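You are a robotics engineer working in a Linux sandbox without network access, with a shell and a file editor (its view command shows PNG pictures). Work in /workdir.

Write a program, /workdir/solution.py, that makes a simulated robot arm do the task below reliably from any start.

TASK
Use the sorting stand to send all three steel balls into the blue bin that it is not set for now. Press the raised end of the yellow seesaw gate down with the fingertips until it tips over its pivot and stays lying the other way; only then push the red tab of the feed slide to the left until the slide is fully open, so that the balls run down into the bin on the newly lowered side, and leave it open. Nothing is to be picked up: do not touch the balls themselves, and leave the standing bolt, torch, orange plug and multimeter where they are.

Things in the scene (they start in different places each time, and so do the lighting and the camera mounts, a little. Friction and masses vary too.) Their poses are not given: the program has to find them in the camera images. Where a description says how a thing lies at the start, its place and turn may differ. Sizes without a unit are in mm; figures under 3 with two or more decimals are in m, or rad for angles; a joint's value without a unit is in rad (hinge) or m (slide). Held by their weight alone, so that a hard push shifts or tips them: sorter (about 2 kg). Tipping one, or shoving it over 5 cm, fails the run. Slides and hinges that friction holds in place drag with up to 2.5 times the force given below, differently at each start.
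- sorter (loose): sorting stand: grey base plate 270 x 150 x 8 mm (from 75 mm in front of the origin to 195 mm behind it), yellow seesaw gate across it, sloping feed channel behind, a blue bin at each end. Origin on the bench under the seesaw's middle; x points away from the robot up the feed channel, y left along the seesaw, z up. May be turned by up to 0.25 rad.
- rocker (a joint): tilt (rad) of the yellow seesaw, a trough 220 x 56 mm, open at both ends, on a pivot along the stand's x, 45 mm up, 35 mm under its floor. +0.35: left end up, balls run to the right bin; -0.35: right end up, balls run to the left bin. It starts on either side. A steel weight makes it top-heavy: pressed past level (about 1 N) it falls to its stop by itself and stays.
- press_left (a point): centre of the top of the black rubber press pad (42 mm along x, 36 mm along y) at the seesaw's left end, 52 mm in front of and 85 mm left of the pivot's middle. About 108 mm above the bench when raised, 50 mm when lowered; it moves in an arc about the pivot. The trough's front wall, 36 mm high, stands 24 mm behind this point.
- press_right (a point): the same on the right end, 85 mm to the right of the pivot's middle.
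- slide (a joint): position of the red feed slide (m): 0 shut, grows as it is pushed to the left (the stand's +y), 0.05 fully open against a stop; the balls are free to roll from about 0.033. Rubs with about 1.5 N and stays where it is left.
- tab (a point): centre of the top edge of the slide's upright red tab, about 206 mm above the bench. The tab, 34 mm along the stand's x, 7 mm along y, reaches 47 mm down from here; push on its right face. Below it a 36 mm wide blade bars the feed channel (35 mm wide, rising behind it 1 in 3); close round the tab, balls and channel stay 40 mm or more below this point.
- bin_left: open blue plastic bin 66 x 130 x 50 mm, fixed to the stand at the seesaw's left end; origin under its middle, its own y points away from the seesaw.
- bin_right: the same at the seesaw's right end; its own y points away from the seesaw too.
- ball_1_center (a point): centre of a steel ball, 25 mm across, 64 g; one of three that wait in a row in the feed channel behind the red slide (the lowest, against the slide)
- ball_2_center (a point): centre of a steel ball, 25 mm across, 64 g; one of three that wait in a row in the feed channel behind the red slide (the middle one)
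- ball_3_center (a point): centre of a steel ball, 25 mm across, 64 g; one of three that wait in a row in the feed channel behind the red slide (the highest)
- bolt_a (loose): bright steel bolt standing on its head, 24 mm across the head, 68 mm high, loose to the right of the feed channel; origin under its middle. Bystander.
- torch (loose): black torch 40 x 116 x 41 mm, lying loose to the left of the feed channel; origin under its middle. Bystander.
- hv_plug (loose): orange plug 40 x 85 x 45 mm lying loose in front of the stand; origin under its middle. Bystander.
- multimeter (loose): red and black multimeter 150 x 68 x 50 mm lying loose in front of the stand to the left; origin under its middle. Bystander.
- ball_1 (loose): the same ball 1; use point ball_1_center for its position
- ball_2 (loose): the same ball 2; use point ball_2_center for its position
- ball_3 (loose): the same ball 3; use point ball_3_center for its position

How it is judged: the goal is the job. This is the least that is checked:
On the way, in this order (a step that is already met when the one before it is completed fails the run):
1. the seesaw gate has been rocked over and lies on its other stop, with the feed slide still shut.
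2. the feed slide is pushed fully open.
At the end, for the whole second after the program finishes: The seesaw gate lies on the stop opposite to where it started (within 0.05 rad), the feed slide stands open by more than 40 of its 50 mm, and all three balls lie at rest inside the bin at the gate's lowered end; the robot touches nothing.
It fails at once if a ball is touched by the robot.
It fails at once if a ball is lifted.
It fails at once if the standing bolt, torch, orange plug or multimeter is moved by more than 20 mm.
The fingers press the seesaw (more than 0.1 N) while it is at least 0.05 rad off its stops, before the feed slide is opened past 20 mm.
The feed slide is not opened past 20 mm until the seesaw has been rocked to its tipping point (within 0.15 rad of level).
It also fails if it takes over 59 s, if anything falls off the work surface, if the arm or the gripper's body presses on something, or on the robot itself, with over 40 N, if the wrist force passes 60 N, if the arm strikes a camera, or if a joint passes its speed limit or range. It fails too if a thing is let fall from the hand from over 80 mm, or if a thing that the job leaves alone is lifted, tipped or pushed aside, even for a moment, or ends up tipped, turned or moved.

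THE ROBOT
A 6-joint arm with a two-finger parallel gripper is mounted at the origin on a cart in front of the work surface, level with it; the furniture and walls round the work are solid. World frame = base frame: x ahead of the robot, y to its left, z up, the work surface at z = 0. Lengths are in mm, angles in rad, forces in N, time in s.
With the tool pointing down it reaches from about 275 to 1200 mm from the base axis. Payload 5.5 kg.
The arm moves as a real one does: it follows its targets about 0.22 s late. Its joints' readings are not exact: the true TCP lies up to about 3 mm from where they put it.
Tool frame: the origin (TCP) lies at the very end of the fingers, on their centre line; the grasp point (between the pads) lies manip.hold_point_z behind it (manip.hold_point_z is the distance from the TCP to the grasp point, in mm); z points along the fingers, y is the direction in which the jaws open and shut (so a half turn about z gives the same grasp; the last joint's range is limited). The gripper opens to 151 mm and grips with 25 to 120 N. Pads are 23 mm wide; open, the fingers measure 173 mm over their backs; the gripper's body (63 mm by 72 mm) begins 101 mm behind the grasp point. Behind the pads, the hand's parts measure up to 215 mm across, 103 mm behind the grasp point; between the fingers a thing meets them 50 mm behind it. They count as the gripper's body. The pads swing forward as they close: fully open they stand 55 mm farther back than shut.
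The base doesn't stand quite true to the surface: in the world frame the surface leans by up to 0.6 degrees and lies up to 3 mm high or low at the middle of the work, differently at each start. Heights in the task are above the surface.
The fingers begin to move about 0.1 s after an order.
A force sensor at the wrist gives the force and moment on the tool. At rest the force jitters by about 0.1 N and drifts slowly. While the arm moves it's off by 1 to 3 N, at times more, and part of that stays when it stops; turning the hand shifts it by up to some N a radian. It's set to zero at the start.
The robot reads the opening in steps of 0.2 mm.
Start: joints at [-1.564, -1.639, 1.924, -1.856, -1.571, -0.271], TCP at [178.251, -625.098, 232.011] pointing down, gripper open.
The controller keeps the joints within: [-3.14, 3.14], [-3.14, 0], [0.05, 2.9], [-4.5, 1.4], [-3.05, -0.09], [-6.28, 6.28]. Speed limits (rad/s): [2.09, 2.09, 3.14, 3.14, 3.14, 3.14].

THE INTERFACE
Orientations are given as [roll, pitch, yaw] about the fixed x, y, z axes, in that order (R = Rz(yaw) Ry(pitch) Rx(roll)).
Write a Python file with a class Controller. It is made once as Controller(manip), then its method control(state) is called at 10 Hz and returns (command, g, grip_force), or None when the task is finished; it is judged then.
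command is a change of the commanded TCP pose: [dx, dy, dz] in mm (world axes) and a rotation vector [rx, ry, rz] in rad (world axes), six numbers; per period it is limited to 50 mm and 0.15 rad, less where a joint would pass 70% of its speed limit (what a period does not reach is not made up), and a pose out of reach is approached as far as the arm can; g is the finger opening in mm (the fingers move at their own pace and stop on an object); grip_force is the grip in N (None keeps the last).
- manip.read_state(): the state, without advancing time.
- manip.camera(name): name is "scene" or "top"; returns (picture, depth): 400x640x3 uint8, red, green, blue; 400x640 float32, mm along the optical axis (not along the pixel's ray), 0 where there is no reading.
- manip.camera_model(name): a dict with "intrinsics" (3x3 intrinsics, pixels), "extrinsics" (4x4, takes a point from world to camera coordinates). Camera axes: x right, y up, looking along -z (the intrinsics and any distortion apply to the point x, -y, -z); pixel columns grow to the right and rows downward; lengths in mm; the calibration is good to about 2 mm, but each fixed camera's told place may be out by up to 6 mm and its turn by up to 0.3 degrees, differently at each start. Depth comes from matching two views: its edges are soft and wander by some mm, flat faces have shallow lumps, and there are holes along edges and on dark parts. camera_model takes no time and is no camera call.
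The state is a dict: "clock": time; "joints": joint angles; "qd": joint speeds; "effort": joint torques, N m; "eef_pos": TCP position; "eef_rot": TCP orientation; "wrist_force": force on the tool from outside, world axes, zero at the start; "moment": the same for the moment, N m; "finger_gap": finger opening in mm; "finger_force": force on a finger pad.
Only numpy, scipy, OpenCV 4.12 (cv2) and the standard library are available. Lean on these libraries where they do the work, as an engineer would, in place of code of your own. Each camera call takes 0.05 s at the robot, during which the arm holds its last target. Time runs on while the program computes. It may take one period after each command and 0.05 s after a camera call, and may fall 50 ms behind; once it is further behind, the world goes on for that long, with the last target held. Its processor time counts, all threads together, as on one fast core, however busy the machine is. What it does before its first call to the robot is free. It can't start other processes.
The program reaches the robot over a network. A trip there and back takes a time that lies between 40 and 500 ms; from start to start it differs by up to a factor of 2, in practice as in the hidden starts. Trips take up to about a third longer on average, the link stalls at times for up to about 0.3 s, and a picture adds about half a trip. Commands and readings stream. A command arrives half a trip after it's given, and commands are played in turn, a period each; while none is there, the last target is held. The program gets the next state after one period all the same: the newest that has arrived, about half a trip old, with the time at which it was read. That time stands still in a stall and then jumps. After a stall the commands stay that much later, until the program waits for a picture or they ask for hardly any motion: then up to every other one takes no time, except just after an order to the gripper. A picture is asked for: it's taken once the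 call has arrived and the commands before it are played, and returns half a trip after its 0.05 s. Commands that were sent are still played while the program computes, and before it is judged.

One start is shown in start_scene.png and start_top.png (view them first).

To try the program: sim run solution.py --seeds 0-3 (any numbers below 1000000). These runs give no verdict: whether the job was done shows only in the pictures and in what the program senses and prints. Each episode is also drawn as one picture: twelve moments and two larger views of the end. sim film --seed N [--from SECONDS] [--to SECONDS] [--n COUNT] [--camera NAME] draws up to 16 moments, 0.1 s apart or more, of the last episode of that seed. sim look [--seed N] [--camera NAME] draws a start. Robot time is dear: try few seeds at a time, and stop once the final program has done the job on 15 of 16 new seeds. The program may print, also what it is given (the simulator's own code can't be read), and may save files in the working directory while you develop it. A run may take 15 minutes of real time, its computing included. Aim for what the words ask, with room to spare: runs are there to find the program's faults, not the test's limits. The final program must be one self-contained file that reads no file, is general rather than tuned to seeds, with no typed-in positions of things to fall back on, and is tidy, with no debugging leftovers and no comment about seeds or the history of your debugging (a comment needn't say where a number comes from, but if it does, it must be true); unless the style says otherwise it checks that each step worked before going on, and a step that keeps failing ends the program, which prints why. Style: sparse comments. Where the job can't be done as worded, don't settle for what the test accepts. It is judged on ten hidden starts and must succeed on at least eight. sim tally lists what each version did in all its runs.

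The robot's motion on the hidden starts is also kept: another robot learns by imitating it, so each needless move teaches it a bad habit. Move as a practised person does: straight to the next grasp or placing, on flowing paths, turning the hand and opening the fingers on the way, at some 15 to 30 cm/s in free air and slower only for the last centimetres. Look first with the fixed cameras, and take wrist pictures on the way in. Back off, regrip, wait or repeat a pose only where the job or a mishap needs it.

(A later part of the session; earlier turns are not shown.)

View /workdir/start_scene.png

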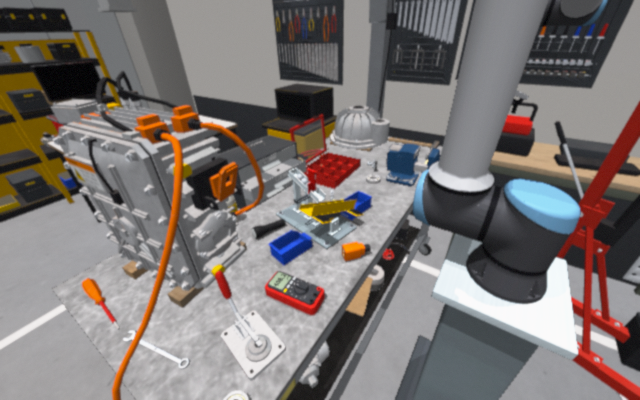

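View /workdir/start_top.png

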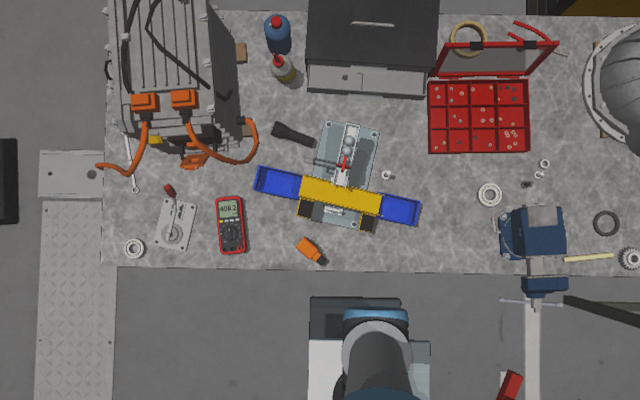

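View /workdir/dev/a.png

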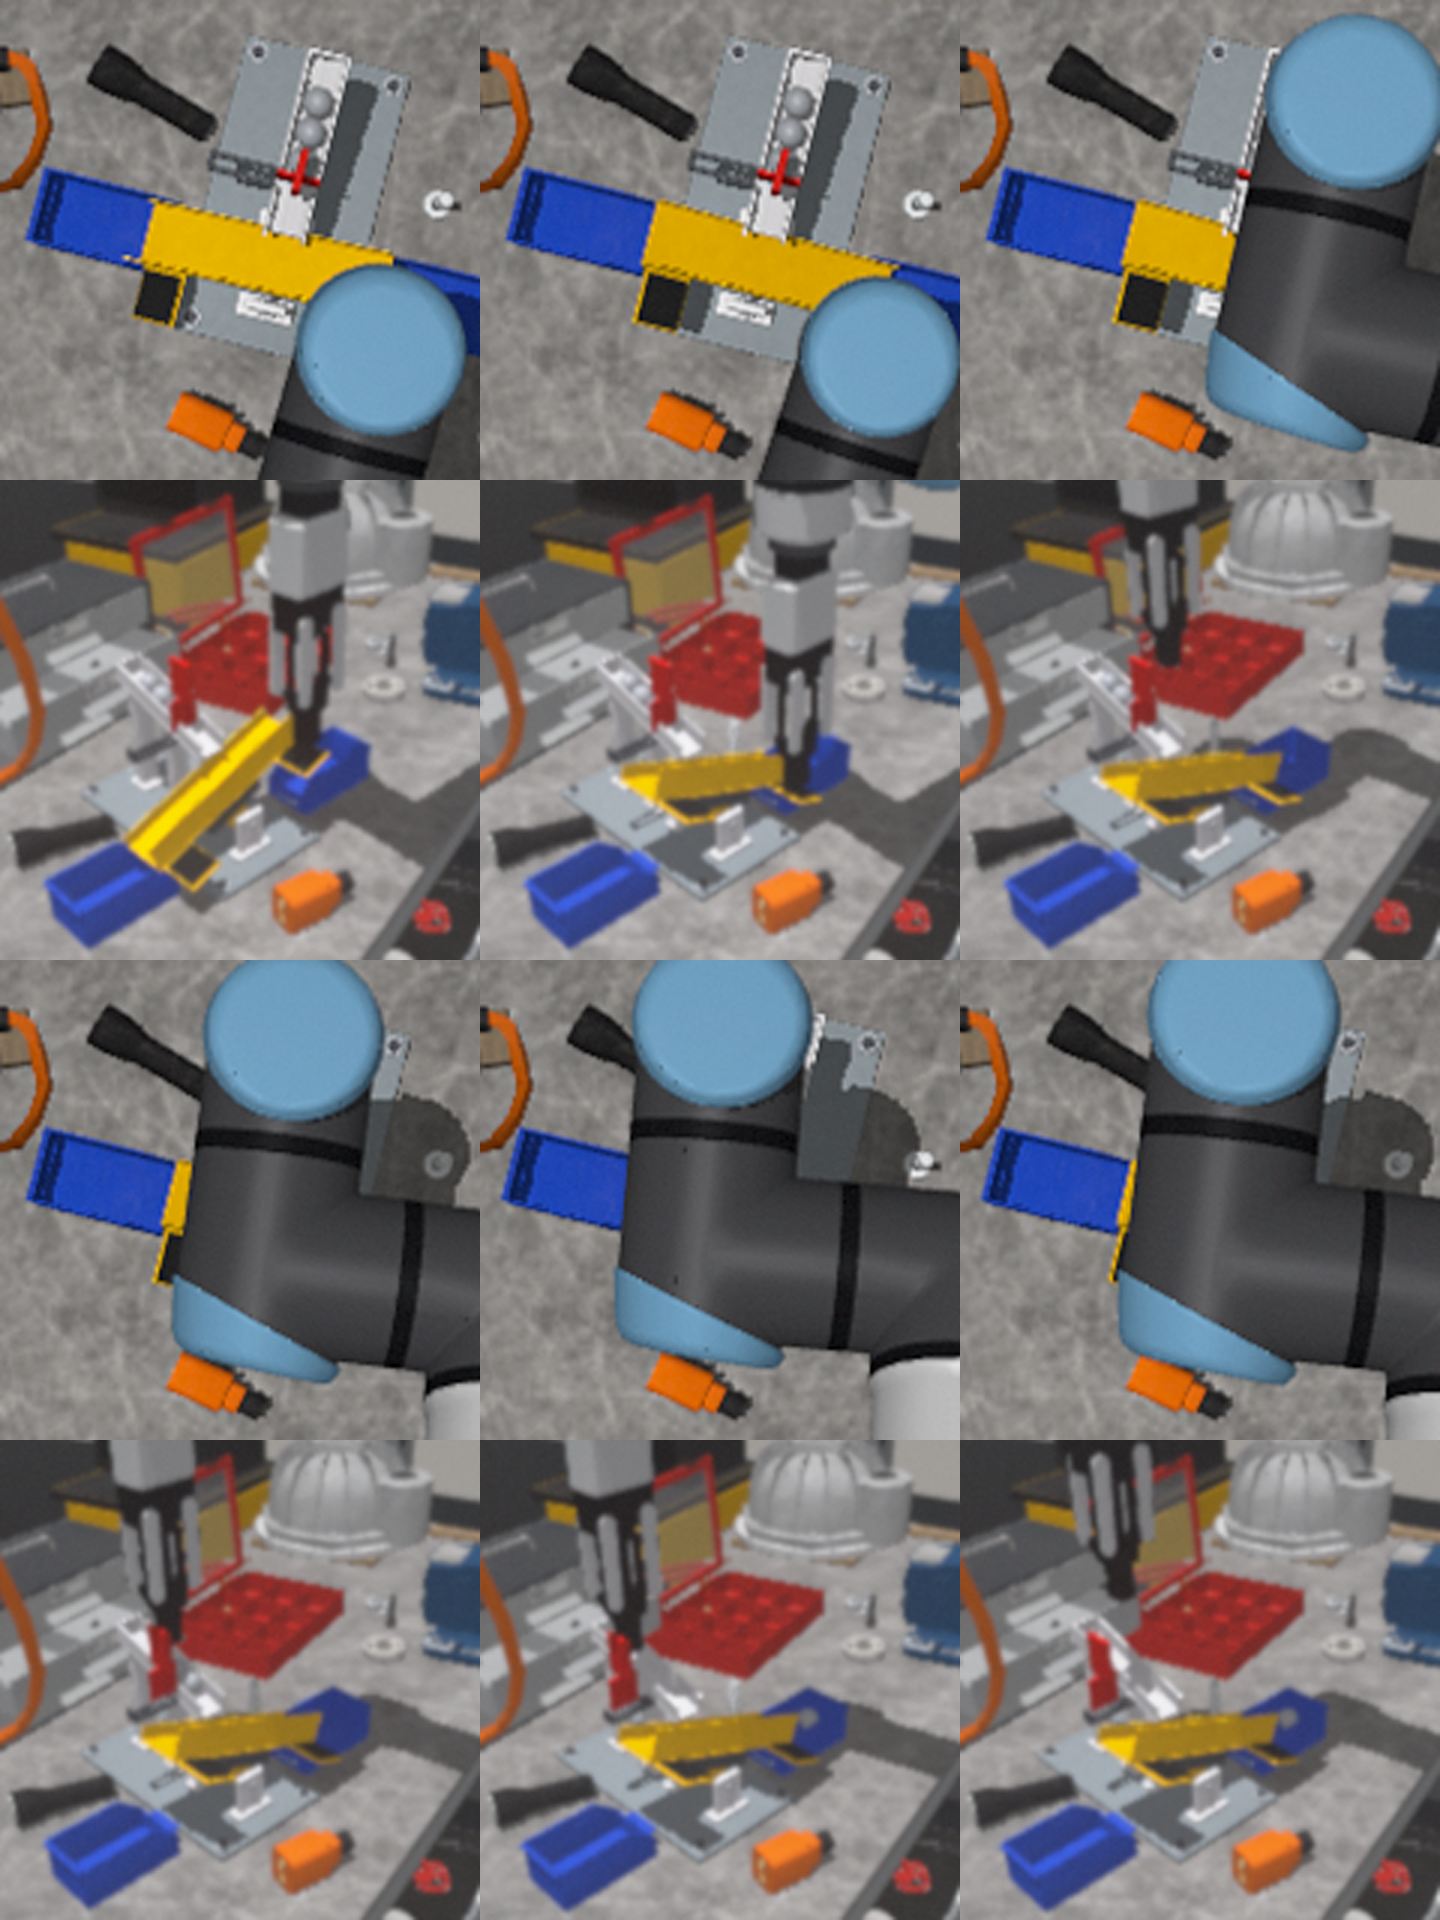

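```bash
cd /workdir; cat > solution.py <<'E'
"""Rock the sorting stand's seesaw over, then push its feed slide open, with shut fingers."""
import cv2
import numpy as np
from scipy.interpolate import BPoly
from scipy.spatial.transform import Rotation

# The stand, in its own frame (mm, rad).
PIVOT = np.array([0.0, 0.0, 45.0])
STOP_TILT = 0.35
FLOOR_HEIGHT = 35.0
WALL_HEIGHT = 36.0
TROUGH_LENGTH = 220.0
PAD_X, PAD_Y, PAD_HEIGHT = -52.0, 85.0, 36.0
TAB_TOP = 206.0
SLIDE_TRAVEL = 50.0
BALL_RADIUS = 12.5
BALL_COUNT = 3

# Motion (mm, rad, s, N, N m).
PERIOD = 0.1
FREE_SPEED, PRESS_SPEED = 280.0, 60.0
SEEK_SPEED, PUSH_SPEED, CREEP_SPEED = 18.0, 60.0, 5.0
ACCELERATION = 500.0
WALL_MARGIN = 8.0
PAST_LEVEL = 0.16
TAB_STANDOFF = 32.0
TAB_OVERLAP = 19.0
TOUCH_MOMENT, STOP_MOMENT = 0.25, 0.5
FORCE_LIMIT = 15.0
GRIP_FORCE = 30.0
ATTEMPTS = 3
SETTLE_TIME = 8.0

YELLOW = [((18, 140, 70), (38, 255, 255))]
RED = [((0, 140, 60), (6, 255, 255)), ((172, 140, 60), (180, 255, 255))]
BLUE = [((100, 130, 25), (130, 255, 255))]
UP = np.array([0.0, 0.0, 1.0])


class Failure(Exception):
    pass


class View:
    """One colour and depth picture, with its pixels mapped into the world."""

    def __init__(self, manip, name):
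        picture, self.depth = manip.camera(name)
        self.hsv = cv2.cvtColor(picture, cv2.COLOR_RGB2HSV)
        model = manip.camera_model(name)
        self.intrinsics = np.asarray(model["intrinsics"])
        pose = np.linalg.inv(model["extrinsics"])
        self.axes, self.eye = pose[:3, :3], pose[:3, 3]

    def mask(self, colour):
        return np.any([cv2.inRange(self.hsv, low, high) for low, high in colour], axis=0)

    def rays(self, mask):
        rows, columns = np.nonzero(mask)
        pixels = np.column_stack([columns, rows, np.ones_like(rows)])
        return (pixels @ np.linalg.inv(self.intrinsics).T * [1, -1, -1]) @ self.axes.T

    def points(self, mask):
        mask = mask & (self.depth > 0)
        return self.eye + self.rays(mask) * self.depth[mask][:, None]

    def on_plane(self, mask, point, normal=UP):
        rays = self.rays(mask)
        return self.eye + rays * ((point - self.eye) @ normal / (rays @ normal))[:, None]

    def pixel_size(self, point):
        return (self.eye - point) @ self.axes[:, 2] / self.intrinsics[0, 0]


class Stand:
    """The stand's pose; side is +1 with the seesaw's left end up, -1 with its right end up."""

    def __init__(self, origin, yaw, side):
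        self.origin, self.yaw, self.side = origin, yaw, side
        self.axes = Rotation.from_euler("z", yaw).as_matrix()

    def to_world(self, points):
        return self.origin + np.asarray(points) @ self.axes.T

    def to_local(self, points):
        return (points - self.origin) @ self.axes


def rocker_axes(tilt, yaw=0.0):
    return Rotation.from_euler("xz", [tilt, yaw]).as_matrix()


def long_axis(points):
    """Tilt and yaw of the longest direction of a cloud that lies across the bench."""
    axis = np.linalg.svd(points - points.mean(axis=0), full_matrices=False)[2][0]
    axis *= np.sign(axis[1])
    return np.arcsin(axis[2]), np.arctan2(-axis[0], axis[1])


def middle_and_size(values):
    low, high = np.percentile(values, [2, 98], axis=0)
    return (low + high) / 2, high - low


def find_stand(view):
    """Locate the stand by its trough: depth tells the raised end, the outline the pose."""
    yellow = view.mask(YELLOW).astype(np.uint8)
    yellow = cv2.morphologyEx(yellow, cv2.MORPH_CLOSE, np.ones((3, 3), np.uint8))
    yellow = cv2.morphologyEx(yellow, cv2.MORPH_OPEN, cv2.getStructuringElement(cv2.MORPH_ELLIPSE, (7, 7)))
    count, labels = cv2.connectedComponents(yellow)
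    for label in range(1, count):
        blob = labels == label
        cloud = view.points(blob)
        if len(cloud) < 400:
            continue
        tilt, yaw = long_axis(cloud)
        centre, side = cloud.mean(axis=0), np.sign(tilt)
        floor_z = PIVOT[2] + FLOOR_HEIGHT * np.cos(STOP_TILT)
        if abs(abs(tilt) - STOP_TILT) > 0.15 or abs(centre[2] - floor_z) > 30:
            continue
        for _ in range(3):
            centre[2] = floor_z
            axes = rocker_axes(side * STOP_TILT, yaw)
            floor = view.on_plane(blob, centre, axes[:, 2])
            shift, size = middle_and_size((floor - centre) @ axes)
            centre = centre + axes @ shift
            yaw = long_axis(floor)[1]
        if abs(size[1] - 0.96 * TROUGH_LENGTH) < 15:
            return Stand((centre - FLOOR_HEIGHT * axes[:, 2]) * [1, 1, 0], yaw, side)
    return None


def find_tab(view, stand):
    """The middle of the tab's top edge, in the stand's frame."""
    red = stand.to_local(view.on_plane(view.mask(RED), TAB_TOP * UP))
    red = red[(red[:, 0] > 30) & (red[:, 0] < 110) & (red[:, 1] > -30) & (red[:, 1] < SLIDE_TRAVEL + 30)]
    if len(red) < 25:
        return None
    return np.array([middle_and_size(red[:, 0])[0], np.median(red[:, 1]), TAB_TOP])


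def seesaw_lies(view, stand, side):
    """Whether the yellow points round the pivot fit the trough on the given stop, not the other."""
    cloud = stand.to_local(view.points(view.mask(YELLOW))) - PIVOT
    cloud = cloud[(np.abs(cloud[:, 0]) < 45) & (np.linalg.norm(cloud, axis=1) < 145)]
    cloud = cloud[np.abs(cloud[:, 1]) > 45]

    def fitting(tilt):
        height = cloud @ rocker_axes(tilt)[:, 2] - FLOOR_HEIGHT
        return np.count_nonzero((height > -12) & (height < WALL_HEIGHT + 12))

    return fitting(side * STOP_TILT) > max(30, 0.7 * len(cloud), 1.5 * fitting(-side * STOP_TILT))


def find_balls(view, stand):
    """Mask of what is not blue inside the bin at the lowered end, and its area in balls."""
    blue = view.mask(BLUE)
    rows, columns = np.nonzero(blue)
    spots = stand.to_local(view.on_plane(blue, 2 * BALL_RADIUS * UP))
    outward = -stand.side * spots[:, 1]
    in_bin = (np.abs(spots[:, 0]) < 45) & (outward > TROUGH_LENGTH / 2) & (outward < 260)
    inside = np.zeros(blue.shape, np.uint8)
    if in_bin.any():
        cv2.fillConvexPoly(inside, cv2.convexHull(np.column_stack([columns, rows])[in_bin].astype(np.int32)), 1)
    inside = cv2.erode(inside, np.ones((3, 3), np.uint8)).astype(bool)
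    balls = (inside & ~blue & ~view.mask(YELLOW)).astype(np.uint8)
    balls = cv2.morphologyEx(balls, cv2.MORPH_OPEN, np.ones((3, 3), np.uint8)).astype(bool)
    ball_area = np.pi * (BALL_RADIUS / view.pixel_size(stand.origin)) ** 2
    return balls, balls.sum() / ball_area


def curve(*controls):
    """Points along the Bezier curve of the given control points."""
    return BPoly(np.array(controls, float)[:, None], [0, 1])(np.linspace(0, 1, 120))


def timed(legs):
    """One target per period, and its share of the way, along (points, speed) legs from rest to rest."""
    points = np.vstack([legs[0][0][:1]] + [leg[1:] for leg, _ in legs])
    speed = np.concatenate([[0.0]] + [np.full(len(leg) - 1, limit) for leg, limit in legs])
    speed[-1] = 0.0
    steps = np.linalg.norm(np.diff(points, axis=0), axis=1)
    way = np.r_[0.0, np.cumsum(steps)]
    gain = 2 * ACCELERATION * way
    speeding_up = np.minimum.accumulate(speed ** 2 - gain) + gain
    slowing_down = np.minimum.accumulate((speed ** 2 + gain)[::-1])[::-1] - gain
    speed = np.sqrt(np.maximum(np.minimum(speeding_up, slowing_down), 0.0))
    times = np.r_[0.0, np.cumsum(2 * steps / (speed[:-1] + speed[1:]))]
    ticks = np.linspace(0, times[-1], int(np.ceil(times[-1] / PERIOD)) + 1)[1:]
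    targets = np.column_stack([np.interp(ticks, times, values) for values in points.T])
    return zip(targets, np.interp(ticks, times, way / way[-1]))


class Controller:
    def __init__(self, manip):
        self.manip = manip
        self.state = None
        self.target = None
        self.orientation = None
        self.stand = None
        self.tab = None
        self.script = self.run()

    def control(self, state):
        self.state = state
        try:
            return next(self.script, None)
        except Failure as failure:
            print(f"Stopped: {failure}")
            return None

    def run(self):
        self.target = np.array(self.state["eef_pos"], float)
        self.orientation = Rotation.from_euler("xyz", self.state["eef_rot"])
        self.survey()
        goal_side = -self.stand.side
        yield from self.rock_seesaw(goal_side)
        view = yield from self.open_slide()
        if self.stand.side != goal_side:
            raise Failure("the seesaw has fallen back")
        yield from self.await_balls(view)
        print("Done: seesaw rocked over, slide open, three balls at rest in the bin.")

    def survey(self):
        for _ in range(ATTEMPTS):
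            view = View(self.manip, "top")
            stand = find_stand(view)
            tab = find_tab(view, stand) if stand else None
            if tab is not None:
                self.stand, self.tab = stand, tab
                return view
        raise Failure("the top camera does not show the seesaw on a stop and the red tab")

    def rock_seesaw(self, goal_side):
        """Press the raised pad along its arc past level; ends beside the tab."""
        side = self.stand.side
        pad = [PAD_X - WALL_MARGIN, side * PAD_Y, PAD_HEIGHT]
        beside = self.beside_tab()
        corner = np.array([pad[0], beside[1] - 10, beside[2] + 10])
        for attempt in range(ATTEMPTS):
            tilts = side * np.linspace(STOP_TILT, -PAST_LEVEL - 0.04 * attempt, 40)
            arc = np.array([PIVOT + rocker_axes(tilt) @ pad for tilt in tilts])
            hover = arc[0] + 25 * UP
            here = self.here()
            lead_in = [here, corner] if attempt else [here]
            approach = curve(*lead_in, [*hover[:2], here[2]], hover)
            yield from self.move([(approach, FREE_SPEED), (curve(hover, arc[0]), PRESS_SPEED), (arc, PRESS_SPEED)])
            yield self.step_to(self.here())
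            transfer = curve(arc[-1], [*arc[-1, :2], corner[2]], corner, beside)
            yield from self.move([(transfer, FREE_SPEED)])
            if any(seesaw_lies(View(self.manip, name), self.stand, goal_side) for name in ("scene", "top")):
                return
        raise Failure("the seesaw does not stay on its other stop")

    def open_slide(self):
        """Push the tab to its stop and draw back out of the top camera's way; returns the view from there."""
        for attempt in range(ATTEMPTS):
            if attempt:
                beside = self.beside_tab() - 3 * attempt * UP
                yield from self.move([(curve(self.here(), beside + [-60, -10, 20], beside), FREE_SPEED)])
            yield from self.push_tab()
            here = self.here()
            clear = [-140.0, here[1] - 20, TAB_TOP + 40]
            yield from self.move([(curve(here, here + [-5, -20, 30], clear), FREE_SPEED)])
            view = self.survey()
            if self.tab[1] > SLIDE_TRAVEL - 5:
                return view
        raise Failure(f"the slide opens only {self.tab[1]:.0f} mm")

    def push_tab(self):
        """The stand slides at a few newtons, so the stroke is measured from where the tab is first felt."""
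        bracket = yield from self.seek_tab()
        if bracket is None:
            return
        earliest, latest = np.array(bracket) + SLIDE_TRAVEL - max(self.tab[1], 0.0)
        moments, speed = [], SEEK_SPEED
        while (y := self.here()[1]) < latest - 0.01:
            moments.append(self.push_moment())
            at_stop = self.felt_y() > earliest - 5 and moments[-1] > np.median(moments) + STOP_MOMENT
            if at_stop or self.overloaded():
                return
            speed = min(speed + 20, PUSH_SPEED, max(CREEP_SPEED, 4 * (earliest - y) + CREEP_SPEED))
            yield self.step_to(self.here() + [0, min(speed * PERIOD, latest - y), 0])
        for _ in range(2):
            yield self.step_to(self.here())

    def seek_tab(self):
        """Move left until the tab is felt; returns the last free and the first touching y, or None."""
        moments, free_y = [self.push_moment()], self.felt_y()
        while self.felt_y() < self.tab[1] + 5:
            yield self.step_to(self.here() + [0, SEEK_SPEED * PERIOD, 0])
            if self.push_moment() > np.median(moments) + TOUCH_MOMENT:
                return free_y, self.felt_y()
            moments.append(self.push_moment())
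            free_y = self.felt_y()
        return None

    def await_balls(self, view):
        deadline = self.state["clock"] + SETTLE_TIME
        before, _ = find_balls(view, self.stand)
        while True:
            for _ in range(2):
                yield self.step_to(self.here())
            balls, amount = find_balls(View(self.manip, "top"), self.stand)
            still = np.count_nonzero(balls ^ before) < 0.1 * np.count_nonzero(balls)
            if still and amount > BALL_COUNT - 0.6:
                return
            if self.state["clock"] > deadline:
                raise Failure(f"about {amount:.0f} balls are seen in the bin, not {BALL_COUNT} at rest")
            before = balls

    def move(self, legs):
        """Follow legs given in the stand's frame, turning the jaws along the seesaw on the way."""
        start = self.orientation
        turn = (Rotation.from_euler("xyz", [np.pi, 0, self.stand.yaw]) * start.inv()).as_rotvec()
        trail = [self.here()]
        for point, share in timed(legs):
            yield self.step_to(point, Rotation.from_rotvec(turn * min(share / 0.8, 1.0)) * start)
            trail.append(point)
            if self.overloaded():
                for earlier in trail[::-1][:12]:
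                    yield self.step_to(earlier)
                raise Failure("the hand ran into something")

    def step_to(self, point, orientation=None):
        target = self.stand.to_world(point)
        turn = np.zeros(3)
        if orientation is not None:
            turn, self.orientation = (orientation * self.orientation.inv()).as_rotvec(), orientation
        shift, self.target = target - self.target, target
        return np.r_[shift, turn], 0.0, GRIP_FORCE

    def beside_tab(self):
        return self.tab - [0, TAB_STANDOFF, TAB_OVERLAP]

    def here(self):
        return self.stand.to_local(self.target)

    def felt_y(self):
        return self.stand.to_local(self.state["eef_pos"])[1]

    def push_moment(self):
        """Grows as the fingertips push left; far less noisy than the force."""
        return -np.dot(self.state["moment"], self.stand.axes[:, 0])

    def overloaded(self):
        return np.linalg.norm(self.state["wrist_force"]) > FORCE_LIMIT
E
cat > dev/mk.sh <<'E'
cat /workdir/solution.py - > /workdir/dev/logged.py <<'P'
import pickle
_C=Controller
class _M:
    def __init__(s,m): s.m=m; s.pics=[]
    def camera(s,n):
        r=s.m.camera(n); s.pics.append((n,r,s.t)); return r
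    def camera_model(s,n): return s.m.camera_model(n)
class Controller(_C):
    def __init__(s,m): super().__init__(_M(m)); s.log=[]; s.first=None
    def seek_tab(s):
        r=yield from super().seek_tab(); print('bracket',np.round(r,1) if r else r); return r
    def survey(s):
        v=super().survey(); print('t %.1f'%s.state['clock'],s.stand.origin.round(1),round(s.stand.yaw,3),s.stand.side,s.tab.round(1))
        s.first=s.first or (s.stand.origin,s.stand.yaw,s.stand.side,s.tab); return v
    def control(s,st):
        s.manip.t=st['clock']; r=super().control(st); s.log.append((st,s.target.copy()))
        if r is None:
            f='/workdir/dev/r_%d_%d.pk'%tuple(s.first[0][:2]); print(f)
            pickle.dump((s.log,s.manip.pics,s.first,{n:s.manip.camera_model(n) for n in('top','scene')}),open(f,'wb'))
        return r
P
E
sh dev/mk.sh
cat > dev/clr.py <<'E'
import sys; sys.path.insert(0,'.')
from solution import *
for side in(1,-1):
    a=PIVOT+rocker_axes(-side*.16)@[-60,side*85,36]; b=np.array([66,-32,187.]); c=np.array([-60,-42,197.])
    P=curve(a,[*a[:2],197],c,b); print(np.array([p for p,_ in timed([(P,280)])]).round())
E
python3 dev/clr.py
```

```text
[[-60.  90.  70.]
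 [-60.  89.  76.]
 [-60.  88.  88.]
 [-60.  86. 104.]
 [-59.  79. 123.]
 [-58.  67. 145.]
 [-53.  49. 165.]
 [-45.  27. 178.]
 [-32.   5. 187.]
 [-13. -13. 190.]
 [  9. -25. 191.]
 [ 29. -31. 190.]
 [ 45. -32. 189.]
 [ 57. -32. 188.]
 [ 63. -32. 187.]
 [ 66. -32. 187.]]
[[-60. -90.  70.]
 [-60. -90.  76.]
 [-60. -89.  87.]
 [-60. -88. 102.]
 [-59. -86. 122.]
 [-58. -81. 146.]
 [-51. -71. 170.]
 [-35. -58. 185.]
 [-12. -47. 190.]
 [ 11. -40. 191.]
 [ 31. -36. 190.]
 [ 46. -34. 189.]
 [ 57. -33. 188.]
 [ 63. -32. 187.]
 [ 66. -32. 187.]]
```

```bash
cd /workdir; sim run dev/logged.py --seeds 0-3
```

```text
seed 0: ran (12.59 s)
  peaks (forces smoothed over 0.04 s; joint_speed as a share of its limit): {'wrist_N': 2.89, 'joint_speed': 0.33}
  printed:
    t 0.0 [543.7 101.7   0. ] -0.244 -1.0 [ 65.9   0.7 206. ]
    bracket [-15.1 -13.5]
    t 10.7 [543.8 103.2   0. ] -0.241 1.0 [ 65.2  47.2 206. ]
    Done: seesaw rocked over, slide open, three balls at rest in the bin.
    /workdir/dev/r_543_101.pk
seed 1: ran (12.01 s)
  peaks (forces smoothed over 0.04 s; joint_speed as a share of its limit): {'wrist_N': 7.85, 'joint_speed': 0.35}
  printed:
    t 0.0 [524.6  25.    0. ] 0.225 1.0 [6.65e+01 2.00e-01 2.06e+02]
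    bracket [-24.3 -22.5]
    t 10.2 [525.5  23.4   0. ] 0.227 -1.0 [ 66.7  50.6 206. ]
    Done: seesaw rocked over, slide open, three balls at rest in the bin.
    /workdir/dev/r_524_25.pk
seed 2: ran (12.84 s)
  peaks (forces smoothed over 0.04 s; joint_speed as a share of its limit): {'wrist_N': 6.88, 'joint_speed': 0.35}
  printed:
    t 0.0 [499.6  17.5   0. ] -0.202 1.0 [6.62e+01 1.00e-01 2.06e+02]
    bracket [-17.3 -15.6]
    t 10.9 [499.9  16.6   0. ] -0.205 -1.0 [ 65.3  50.8 206. ]
    Done: seesaw rocked over, slide open, three balls at rest in the bin.
    /workdir/dev/r_499_17.pk
seed 3: ran (13.07 s)
  peaks (forces smoothed over 0.04 s; joint_speed as a share of its limit): {'wrist_N': 5.03, 'joint_speed': 0.34}
  printed:
    t 0.0 [542.1  45.7   0. ] 0.049 1.0 [ 64.3  -0.  206. ]
    bracket [-10.5  -9. ]
    t 11.2 [542.   44.4   0. ] 0.039 -1.0 [ 63.6  50.9 206. ]
    Done: seesaw rocked over, slide open, three balls at rest in the bin.
    /workdir/dev/r_542_45.pk
seed 0 drawn, picture: /workdir/pics/film_11_0.png
seed 1 drawn, picture: /workdir/pics/film_11_1.png
seed 2 drawn, picture: /workdir/pics/film_11_2.png
seed 3 drawn, picture: /workdir/pics/film_11_3.png
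4 run
```

```bash
cd /workdir; cat > dev/l2.py <<'E'
import pickle,sys,cv2,numpy as np,glob
sys.path.insert(0,'.')
import solution as S
from scipy.spatial.transform import Rotation
np.set_printoptions(suppress=True,precision=2,linewidth=200)
class M:
    def __init__(s,r,m): s.r=r;s.m=m
    def camera(s,n): return s.r
    def camera_model(s,n): return s.m[n]
tiles=[]
for f in sys.argv[2:]:
    log,pics,(o,yaw,side,tab),Mo=pickle.load(open(f,'rb'))
    Ri=Rotation.from_euler('z',-yaw); st0=S.Stand(o,yaw,side); print(f)
    P=np.array([Ri.apply(st['eef_pos']-o) for st,_ in log]); Mx=np.array([Ri.apply(st['moment']) for st,_ in log]);F=np.array([Ri.apply(st['wrist_force']) for st,_ in log])
    pr=P[:,2]<140; pre=(P[:,0]>55)&(P[:,1]<-26)
    print(' minz %.1f'%P[:,2].min(),'press |F| %.1f'%np.linalg.norm(F[pr],axis=1).max(),'|M| %.2f'%np.abs(Mx[pr]).max(),'first touch z',P[pr][np.abs(Mx[pr][:,0])>.12][:1,2],'free Mx',Mx[pre,0].min().round(2),Mx[pre,0].max().round(2),'slide Mx %.2f'%np.median(Mx[(P[:,0]>55)&(P[:,1]>0),0]),'peak %.2f'%Mx[:,0].min())
    if sys.argv[1]=='v':
        for (st,p),a,b,c in zip(log,P,F,Mx):
            if st['clock']>3: print('%.2f'%st['clock'],Ri.apply(p-o).round(1),a.round(1),b,c)
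    for n,r,t in pics[1:]:
        v=S.View(M(r,Mo),n)
        if n=='scene':
            cl=st0.to_local(v.points(v.mask(S.YELLOW)))-S.PIVOT
            cl=cl[(abs(cl[:,0])<45)&(np.linalg.norm(cl,axis=1)<145)&(abs(cl[:,1])>45)]
            hs=[cl@S.rocker_axes(k*side*.35)[:,2]-35 for k in(-1,1)]
            print('  scene',len(cl),[int(((h>-12)&(h<48)).sum()) for h in hs])
        else:
            s=S.find_stand(v); b,a=S.find_balls(v,s); print('  top t %.1f balls %.2f'%(t,a), b.sum())
    im=r[0][100:270,215:455,::-1]; tiles.append(cv2.resize(im,None,fx=2,fy=2,interpolation=cv2.INTER_CUBIC))
while len(tiles)%4: tiles.append(tiles[0]*0)
cv2.imwrite('dev/a.png',np.vstack([np.hstack(tiles[i:i+4]) for i in range(0,len(tiles),4)]))
E
python3 dev/l2.py v dev/r_524_25.pk; python3 dev/l2.py q dev/r_*.pk
```

View /workdir/dev/a.png

View /workdir/pics/film_11_1.png

```text
dev/r_524_25.pk
 minz 68.8 press |F| 7.4 |M| 2.04 first touch z [110.26] free Mx -0.01 0.02 slide Mx -1.25 peak -2.07
3.09 [-61.8  64.8 145.5] [-100.1    4.8  183.9] [ 0.23  0.82 -0.93] [ 0.04 -0.01  0.01]
3.19 [-60.1  67.4 135.6] [-86.6  25.  175.1] [ 1.2   0.78 -0.66] [ 0.1  -0.06  0.  ]
3.30 [-60.   67.5 129.2] [-74.9  42.9 164. ] [ 0.92  1.85 -0.22] [ 0.16 -0.09  0.01]
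3.38 [-60.   67.5 123.2] [-68.6  53.  154.9] [ 0.59  0.7  -0.3 ] [ 0.18 -0.09  0.01]
3.49 [-60.   67.5 117.2] [-63.7  61.1 143.9] [ 0.55  1.   -0.91] [ 0.14 -0.06  0.01]
3.60 [-60.   67.5 111.2] [-61.5  64.9 134.9] [ 0.49  0.85 -0.83] [ 0.07 -0.02  0.01]
3.68 [-60.   69.3 105.9] [-60.7  66.2 129. ] [ 0.18  0.86 -0.7 ] [0.04 0.   0.01]
3.80 [-60.   73.2 101.3] [-60.2  67.  121.4] [0.75 0.56 0.04] [0.01 0.   0.03]
3.89 [-60.   76.7  96.4] [-60.1  67.5 115.8] [0.04 0.45 0.04] [-0.   -0.01  0.02]
3.99 [-60.   79.8  91.4] [-60.   69.3 110.3] [-1.65  5.55  4.64] [2.04 0.62 0.02]
4.09 [-60.   82.7  86.1] [-59.9  71.4 105.1] [0.33 1.13 0.63] [0.22 0.04 0.01]
4.19 [-60.   85.2  80.6] [-59.9  74.4 100.1] [-0.16  0.69  0.6 ] [0.13 0.09 0.  ]
4.30 [-60.   87.3  75. ] [-59.9  77.7  94.6] [0.62 0.46 0.23] [-0.05  0.04  0.02]
4.39 [-60.   89.   69.4] [-59.9  80.3  89.8] [0.18 0.48 0.82] [-0.03  0.02  0.03]
4.49 [-60.   89.6  67. ] [-59.9  83.   84.5] [0.41 0.98 0.42] [0.01 0.03 0.02]
4.59 [-60.   89.6  67. ] [-59.9  85.4  79. ] [0.26 0.38 0.44] [0.02 0.01 0.01]
4.70 [-60.   89.6  69.7] [-60.   87.5  73.5] [ 0.48  0.27 -0.55] [0.03 0.02 0.01]
4.80 [-60.   89.4  76.3] [-60.1  88.7  70.1] [ 0.41  0.79 -0.05] [0.03 0.02 0.01]
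4.89 [-60.   88.4  87.8] [-60.1  89.2  68.8] [ 0.4   0.63 -0.25] [0.02 0.   0.  ]
4.99 [-59.9  85.6 103.7] [-60.2  89.5  69.8] [ 0.09  0.44 -0.22] [0.02 0.01 0.01]
5.09 [-59.3  79.2 123.5] [-60.2  89.3  74.2] [ 0.12  0.93 -0.52] [0.03 0.01 0.01]
5.19 [-57.6  66.8 145.5] [-60.1  88.6  82.6] [ 0.34  0.67 -0.23] [0.05 0.02 0.01]
5.29 [-53.3  48.6 164.7] [-59.8  86.3  95.2] [-0.29  0.63 -0.89] [0.07 0.04 0.01]
5.40 [-45.1  27.1 178.6] [-58.9  80.6 113.2] [-0.35  0.99 -1.22] [0.14 0.05 0.02]
5.49 [-31.7   5.4 186.9] [-57.3  71.8 130.7] [ 0.32  1.53 -0.08] [ 0.16  0.07 -0.  ]
5.59 [-12.6 -13.1 190.4] [-53.7  57.8 149.4] [0.39 2.   0.09] [0.13 0.09 0.01]
5.69 [  9.7 -25.  190.7] [-47.3  40.1 165.4] [-0.69  0.94 -0.01] [0.1  0.12 0.01]
5.80 [ 29.7 -30.5 189.7] [-35.8  19.2 178.1] [-0.31  0.6   0.48] [-0.01  0.18  0.01]
5.90 [ 45.8 -32.2 188.6] [-20.6   1.1 185.3] [-0.98  0.66  0.41] [-0.09  0.14  0.01]
5.99 [ 57.3 -32.3 187.7] [ -4.  -12.2 188.6] [-0.97 -0.71  0.57] [-0.13  0.05  0.  ]
6.09 [ 63.8 -32.  187.2] [ 14.8 -22.1 189.7] [0.67 0.27 0.44] [-0.13 -0.02  0.01]
6.18 [ 66.5 -31.8 187. ] [ 30.5 -27.4 189.5] [0.86 0.26 0.34] [-0.09 -0.07  0.02]
6.29 [ 66.5 -30.  187. ] [ 45.6 -30.4 188.7] [ 1.25  0.1  -0.05] [-0.05 -0.1   0.  ]
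6.53 [ 66.5 -28.2 187. ] [ 62.8 -31.8 187.3] [ 0.77  0.69 -0.07] [ 0.01 -0.06  0.02]
6.63 [ 66.5 -26.4 187. ] [ 64.9 -31.5 187.1] [0.59 0.43 0.08] [-0.01 -0.04  0.  ]
6.72 [ 66.5 -24.6 187. ] [ 65.8 -30.7 187. ] [0.19 0.29 0.21] [-0.01  0.    0.02]
6.83 [ 66.5 -22.8 187. ] [ 66.2 -29.1 187. ] [ 0.26  0.75 -0.4 ] [-0.    0.01  0.02]
6.93 [ 66.5 -21.  187. ] [ 66.4 -27.5 187. ] [0.06 0.75 0.  ] [0.02 0.02 0.01]
7.03 [ 66.5 -19.2 187. ] [ 66.5 -25.9 187. ] [0.26 0.52 0.12] [0.01 0.02 0.01]
7.12 [ 66.5 -17.4 187. ] [ 66.5 -24.3 187. ] [ 0.09  0.65 -0.  ] [-0.24  0.02 -0.  ]
7.23 [ 66.5 -13.6 187. ] [ 66.5 -22.5 187. ] [ 0.2 -3.  -1.3] [-1.27  0.05 -0.02]
7.33 [ 66.5  -7.8 187. ] [ 66.5 -20.7 187. ] [-0.09 -2.83 -0.82] [-1.28  0.09 -0.  ]
7.43 [ 66.5  -1.8 187. ] [ 66.5 -18.6 187. ] [-0.04 -3.01 -0.68] [-1.32  0.15  0.  ]
7.53 [ 66.5   4.2 187. ] [ 66.5 -15.7 187. ] [-0.7  -3.37 -0.67] [-1.41  0.25 -0.01]
7.62 [ 66.5  10.2 187. ] [ 66.5 -11.3 187. ] [-0.98 -3.15 -0.51] [-1.4  0.4 -0. ]
7.72 [ 66.5  16.2 187. ] [ 66.5  -6.  187. ] [-0.89 -3.35  0.22] [-1.38  0.53  0.  ]
7.83 [ 66.5  20.4 187. ] [ 66.5  -0.4 187. ] [-1.63 -2.18  1.07] [-1.29  0.64  0.  ]
7.93 [ 66.5  23.  187. ] [ 66.5   6.  187. ] [-1.76 -3.18  1.04] [-1.29  0.75  0.01]
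8.03 [ 66.5  24.5 187. ] [ 66.5  11.7 187.1] [-2.1  -2.21  0.92] [-1.28  0.84  0.01]
8.13 [ 66.5  25.4 187. ] [ 66.5  16.4 187.1] [-1.72 -2.52  1.11] [-1.25  0.87  0.01]
8.22 [ 66.5  26.  187. ] [ 66.4  19.7 187.1] [-2.29 -2.41  1.15] [-1.22  0.97  0.01]
8.32 [ 66.5  26.5 187. ] [ 66.4  22.2 187.1] [-2.3  -2.5   1.32] [-1.24  0.97 -0.  ]
8.43 [ 66.5  27.  187. ] [ 66.4  23.9 187.1] [-2.18 -2.53  1.3 ] [-1.23  1.    0.01]
8.53 [ 66.5  27.4 187. ] [ 66.4  24.8 187.1] [-2.35 -2.62  1.36] [-1.25  0.99  0.02]
8.63 [ 66.5  27.4 187. ] [ 66.4  25.7 187.1] [-1.92 -2.62  1.18] [-1.27  0.82 -0.  ]
8.73 [ 66.5  27.4 187. ] [ 66.5  26.2 187.1] [-1.47 -2.79  0.85] [-1.26  0.71  0.  ]
8.82 [ 66.   26.1 188.9] [ 66.5  26.5 187.1] [-1.56 -4.7   0.52] [-2.01  0.72 -0.01]
8.93 [ 62.6  22.9 194.1] [ 66.5  26.7 187.1] [-1.07 -4.74 -0.14] [-2.07  0.48 -0.01]
9.03 [ 53.9  19.2 200.7] [ 66.4  26.6 187.2] [ 1.25 -3.02 -3.76] [-1.41 -0.35 -0.04]
9.12 [ 39.5  15.9 207.6] [ 65.8  26.2 188.4] [ 0.4   0.86 -0.21] [ 0.07 -0.03  0.01]
9.22 [ 19.9  13.1 214.5] [ 63.1  24.2 192. ] [ 1.49  0.8  -0.19] [ 0.05 -0.08  0.01]
9.32 [ -4.6  10.9 221.3] [ 56.9  21.3 197.1] [ 0.91  0.72 -0.09] [ 0.02 -0.11  0.01]
9.43 [-30.9   9.4 227.3] [ 46.   18.  203.3] [ 1.17  0.99 -0.11] [ 0.   -0.12  0.01]
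9.53 [-57.4   8.4 232.5] [ 30.1  14.9 210. ] [ 0.66  0.75 -0.46] [-0.01 -0.13  0.02]
9.62 [-82.5   7.8 237. ] [  9.7  12.2 217. ] [ 0.58 -0.06  0.74] [-0.   -0.08  0.01]
9.73 [-103.1    7.5  240.4] [-16.    9.8 224.1] [1.13 0.21 0.34] [ 0.   -0.03  0.02]
9.83 [-119.2    7.4  242.9] [-41.1   8.3 229.9] [0.63 0.11 0.62] [-0.02  0.03  0.  ]
9.93 [-130.7    7.4  244.6] [-63.6   7.4 234.4] [-0.25  0.61 -0.2 ] [-0.    0.09  0.  ]
10.03 [-137.2    7.4  245.6] [-85.9   6.9 238.4] [0.07 0.34 0.14] [0.01 0.11 0.01]
10.13 [-140.     7.4  246. ] [-105.8    6.7  241.6] [0.16 0.29 0.39] [-0.    0.15  0.01]
10.22 [-140.     7.4  246. ] [-118.9    6.8  243.4] [-0.17  0.45  0.62] [ 0.    0.15 -0.  ]
10.46 [-140.     7.4  246. ] [-136.     7.2  245.6] [0.08 0.66 0.28] [0.01 0.1  0.01]
10.57 [-140.     7.4  246. ] [-138.4    7.3  245.9] [ 0.19  0.74 -0.31] [0.02 0.04 0.01]
  scene 477 [415, 115]
  top t 10.2 balls 3.21 222
  top t 10.6 balls 3.17 219
dev/r_499_17.pk
 minz 69.1 press |F| 1.7 |M| 0.29 first touch z [110.75] free Mx -0.02 0.01 slide Mx -0.78 peak -2.51
  scene 509 [485, 110]
  top t 10.9 balls 3.28 219
  top t 11.4 balls 3.27 218
dev/r_524_25.pk
 minz 68.8 press |F| 7.4 |M| 2.04 first touch z [110.26] free Mx -0.01 0.02 slide Mx -1.25 peak -2.07
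  scene 477 [415, 115]
  top t 10.2 balls 3.21 222
  top t 10.6 balls 3.17 219
dev/r_542_45.pk
 minz 68.8 press |F| 2.1 |M| 0.31 first touch z [104.64] free Mx -0.02 -0.0 slide Mx -1.07 peak -1.57
  scene 504 [494, 75]
  top t 11.2 balls 3.18 214
  top t 11.6 balls 3.20 215
dev/r_543_101.pk
 minz 69.0 press |F| 2.0 |M| 0.25 first touch z [111.39] free Mx -0.03 -0.0 slide Mx -0.65 peak -0.79
  scene 333 [332, 78]
  top t 10.7 balls 3.11 213
  top t 11.1 balls 3.11 213
```

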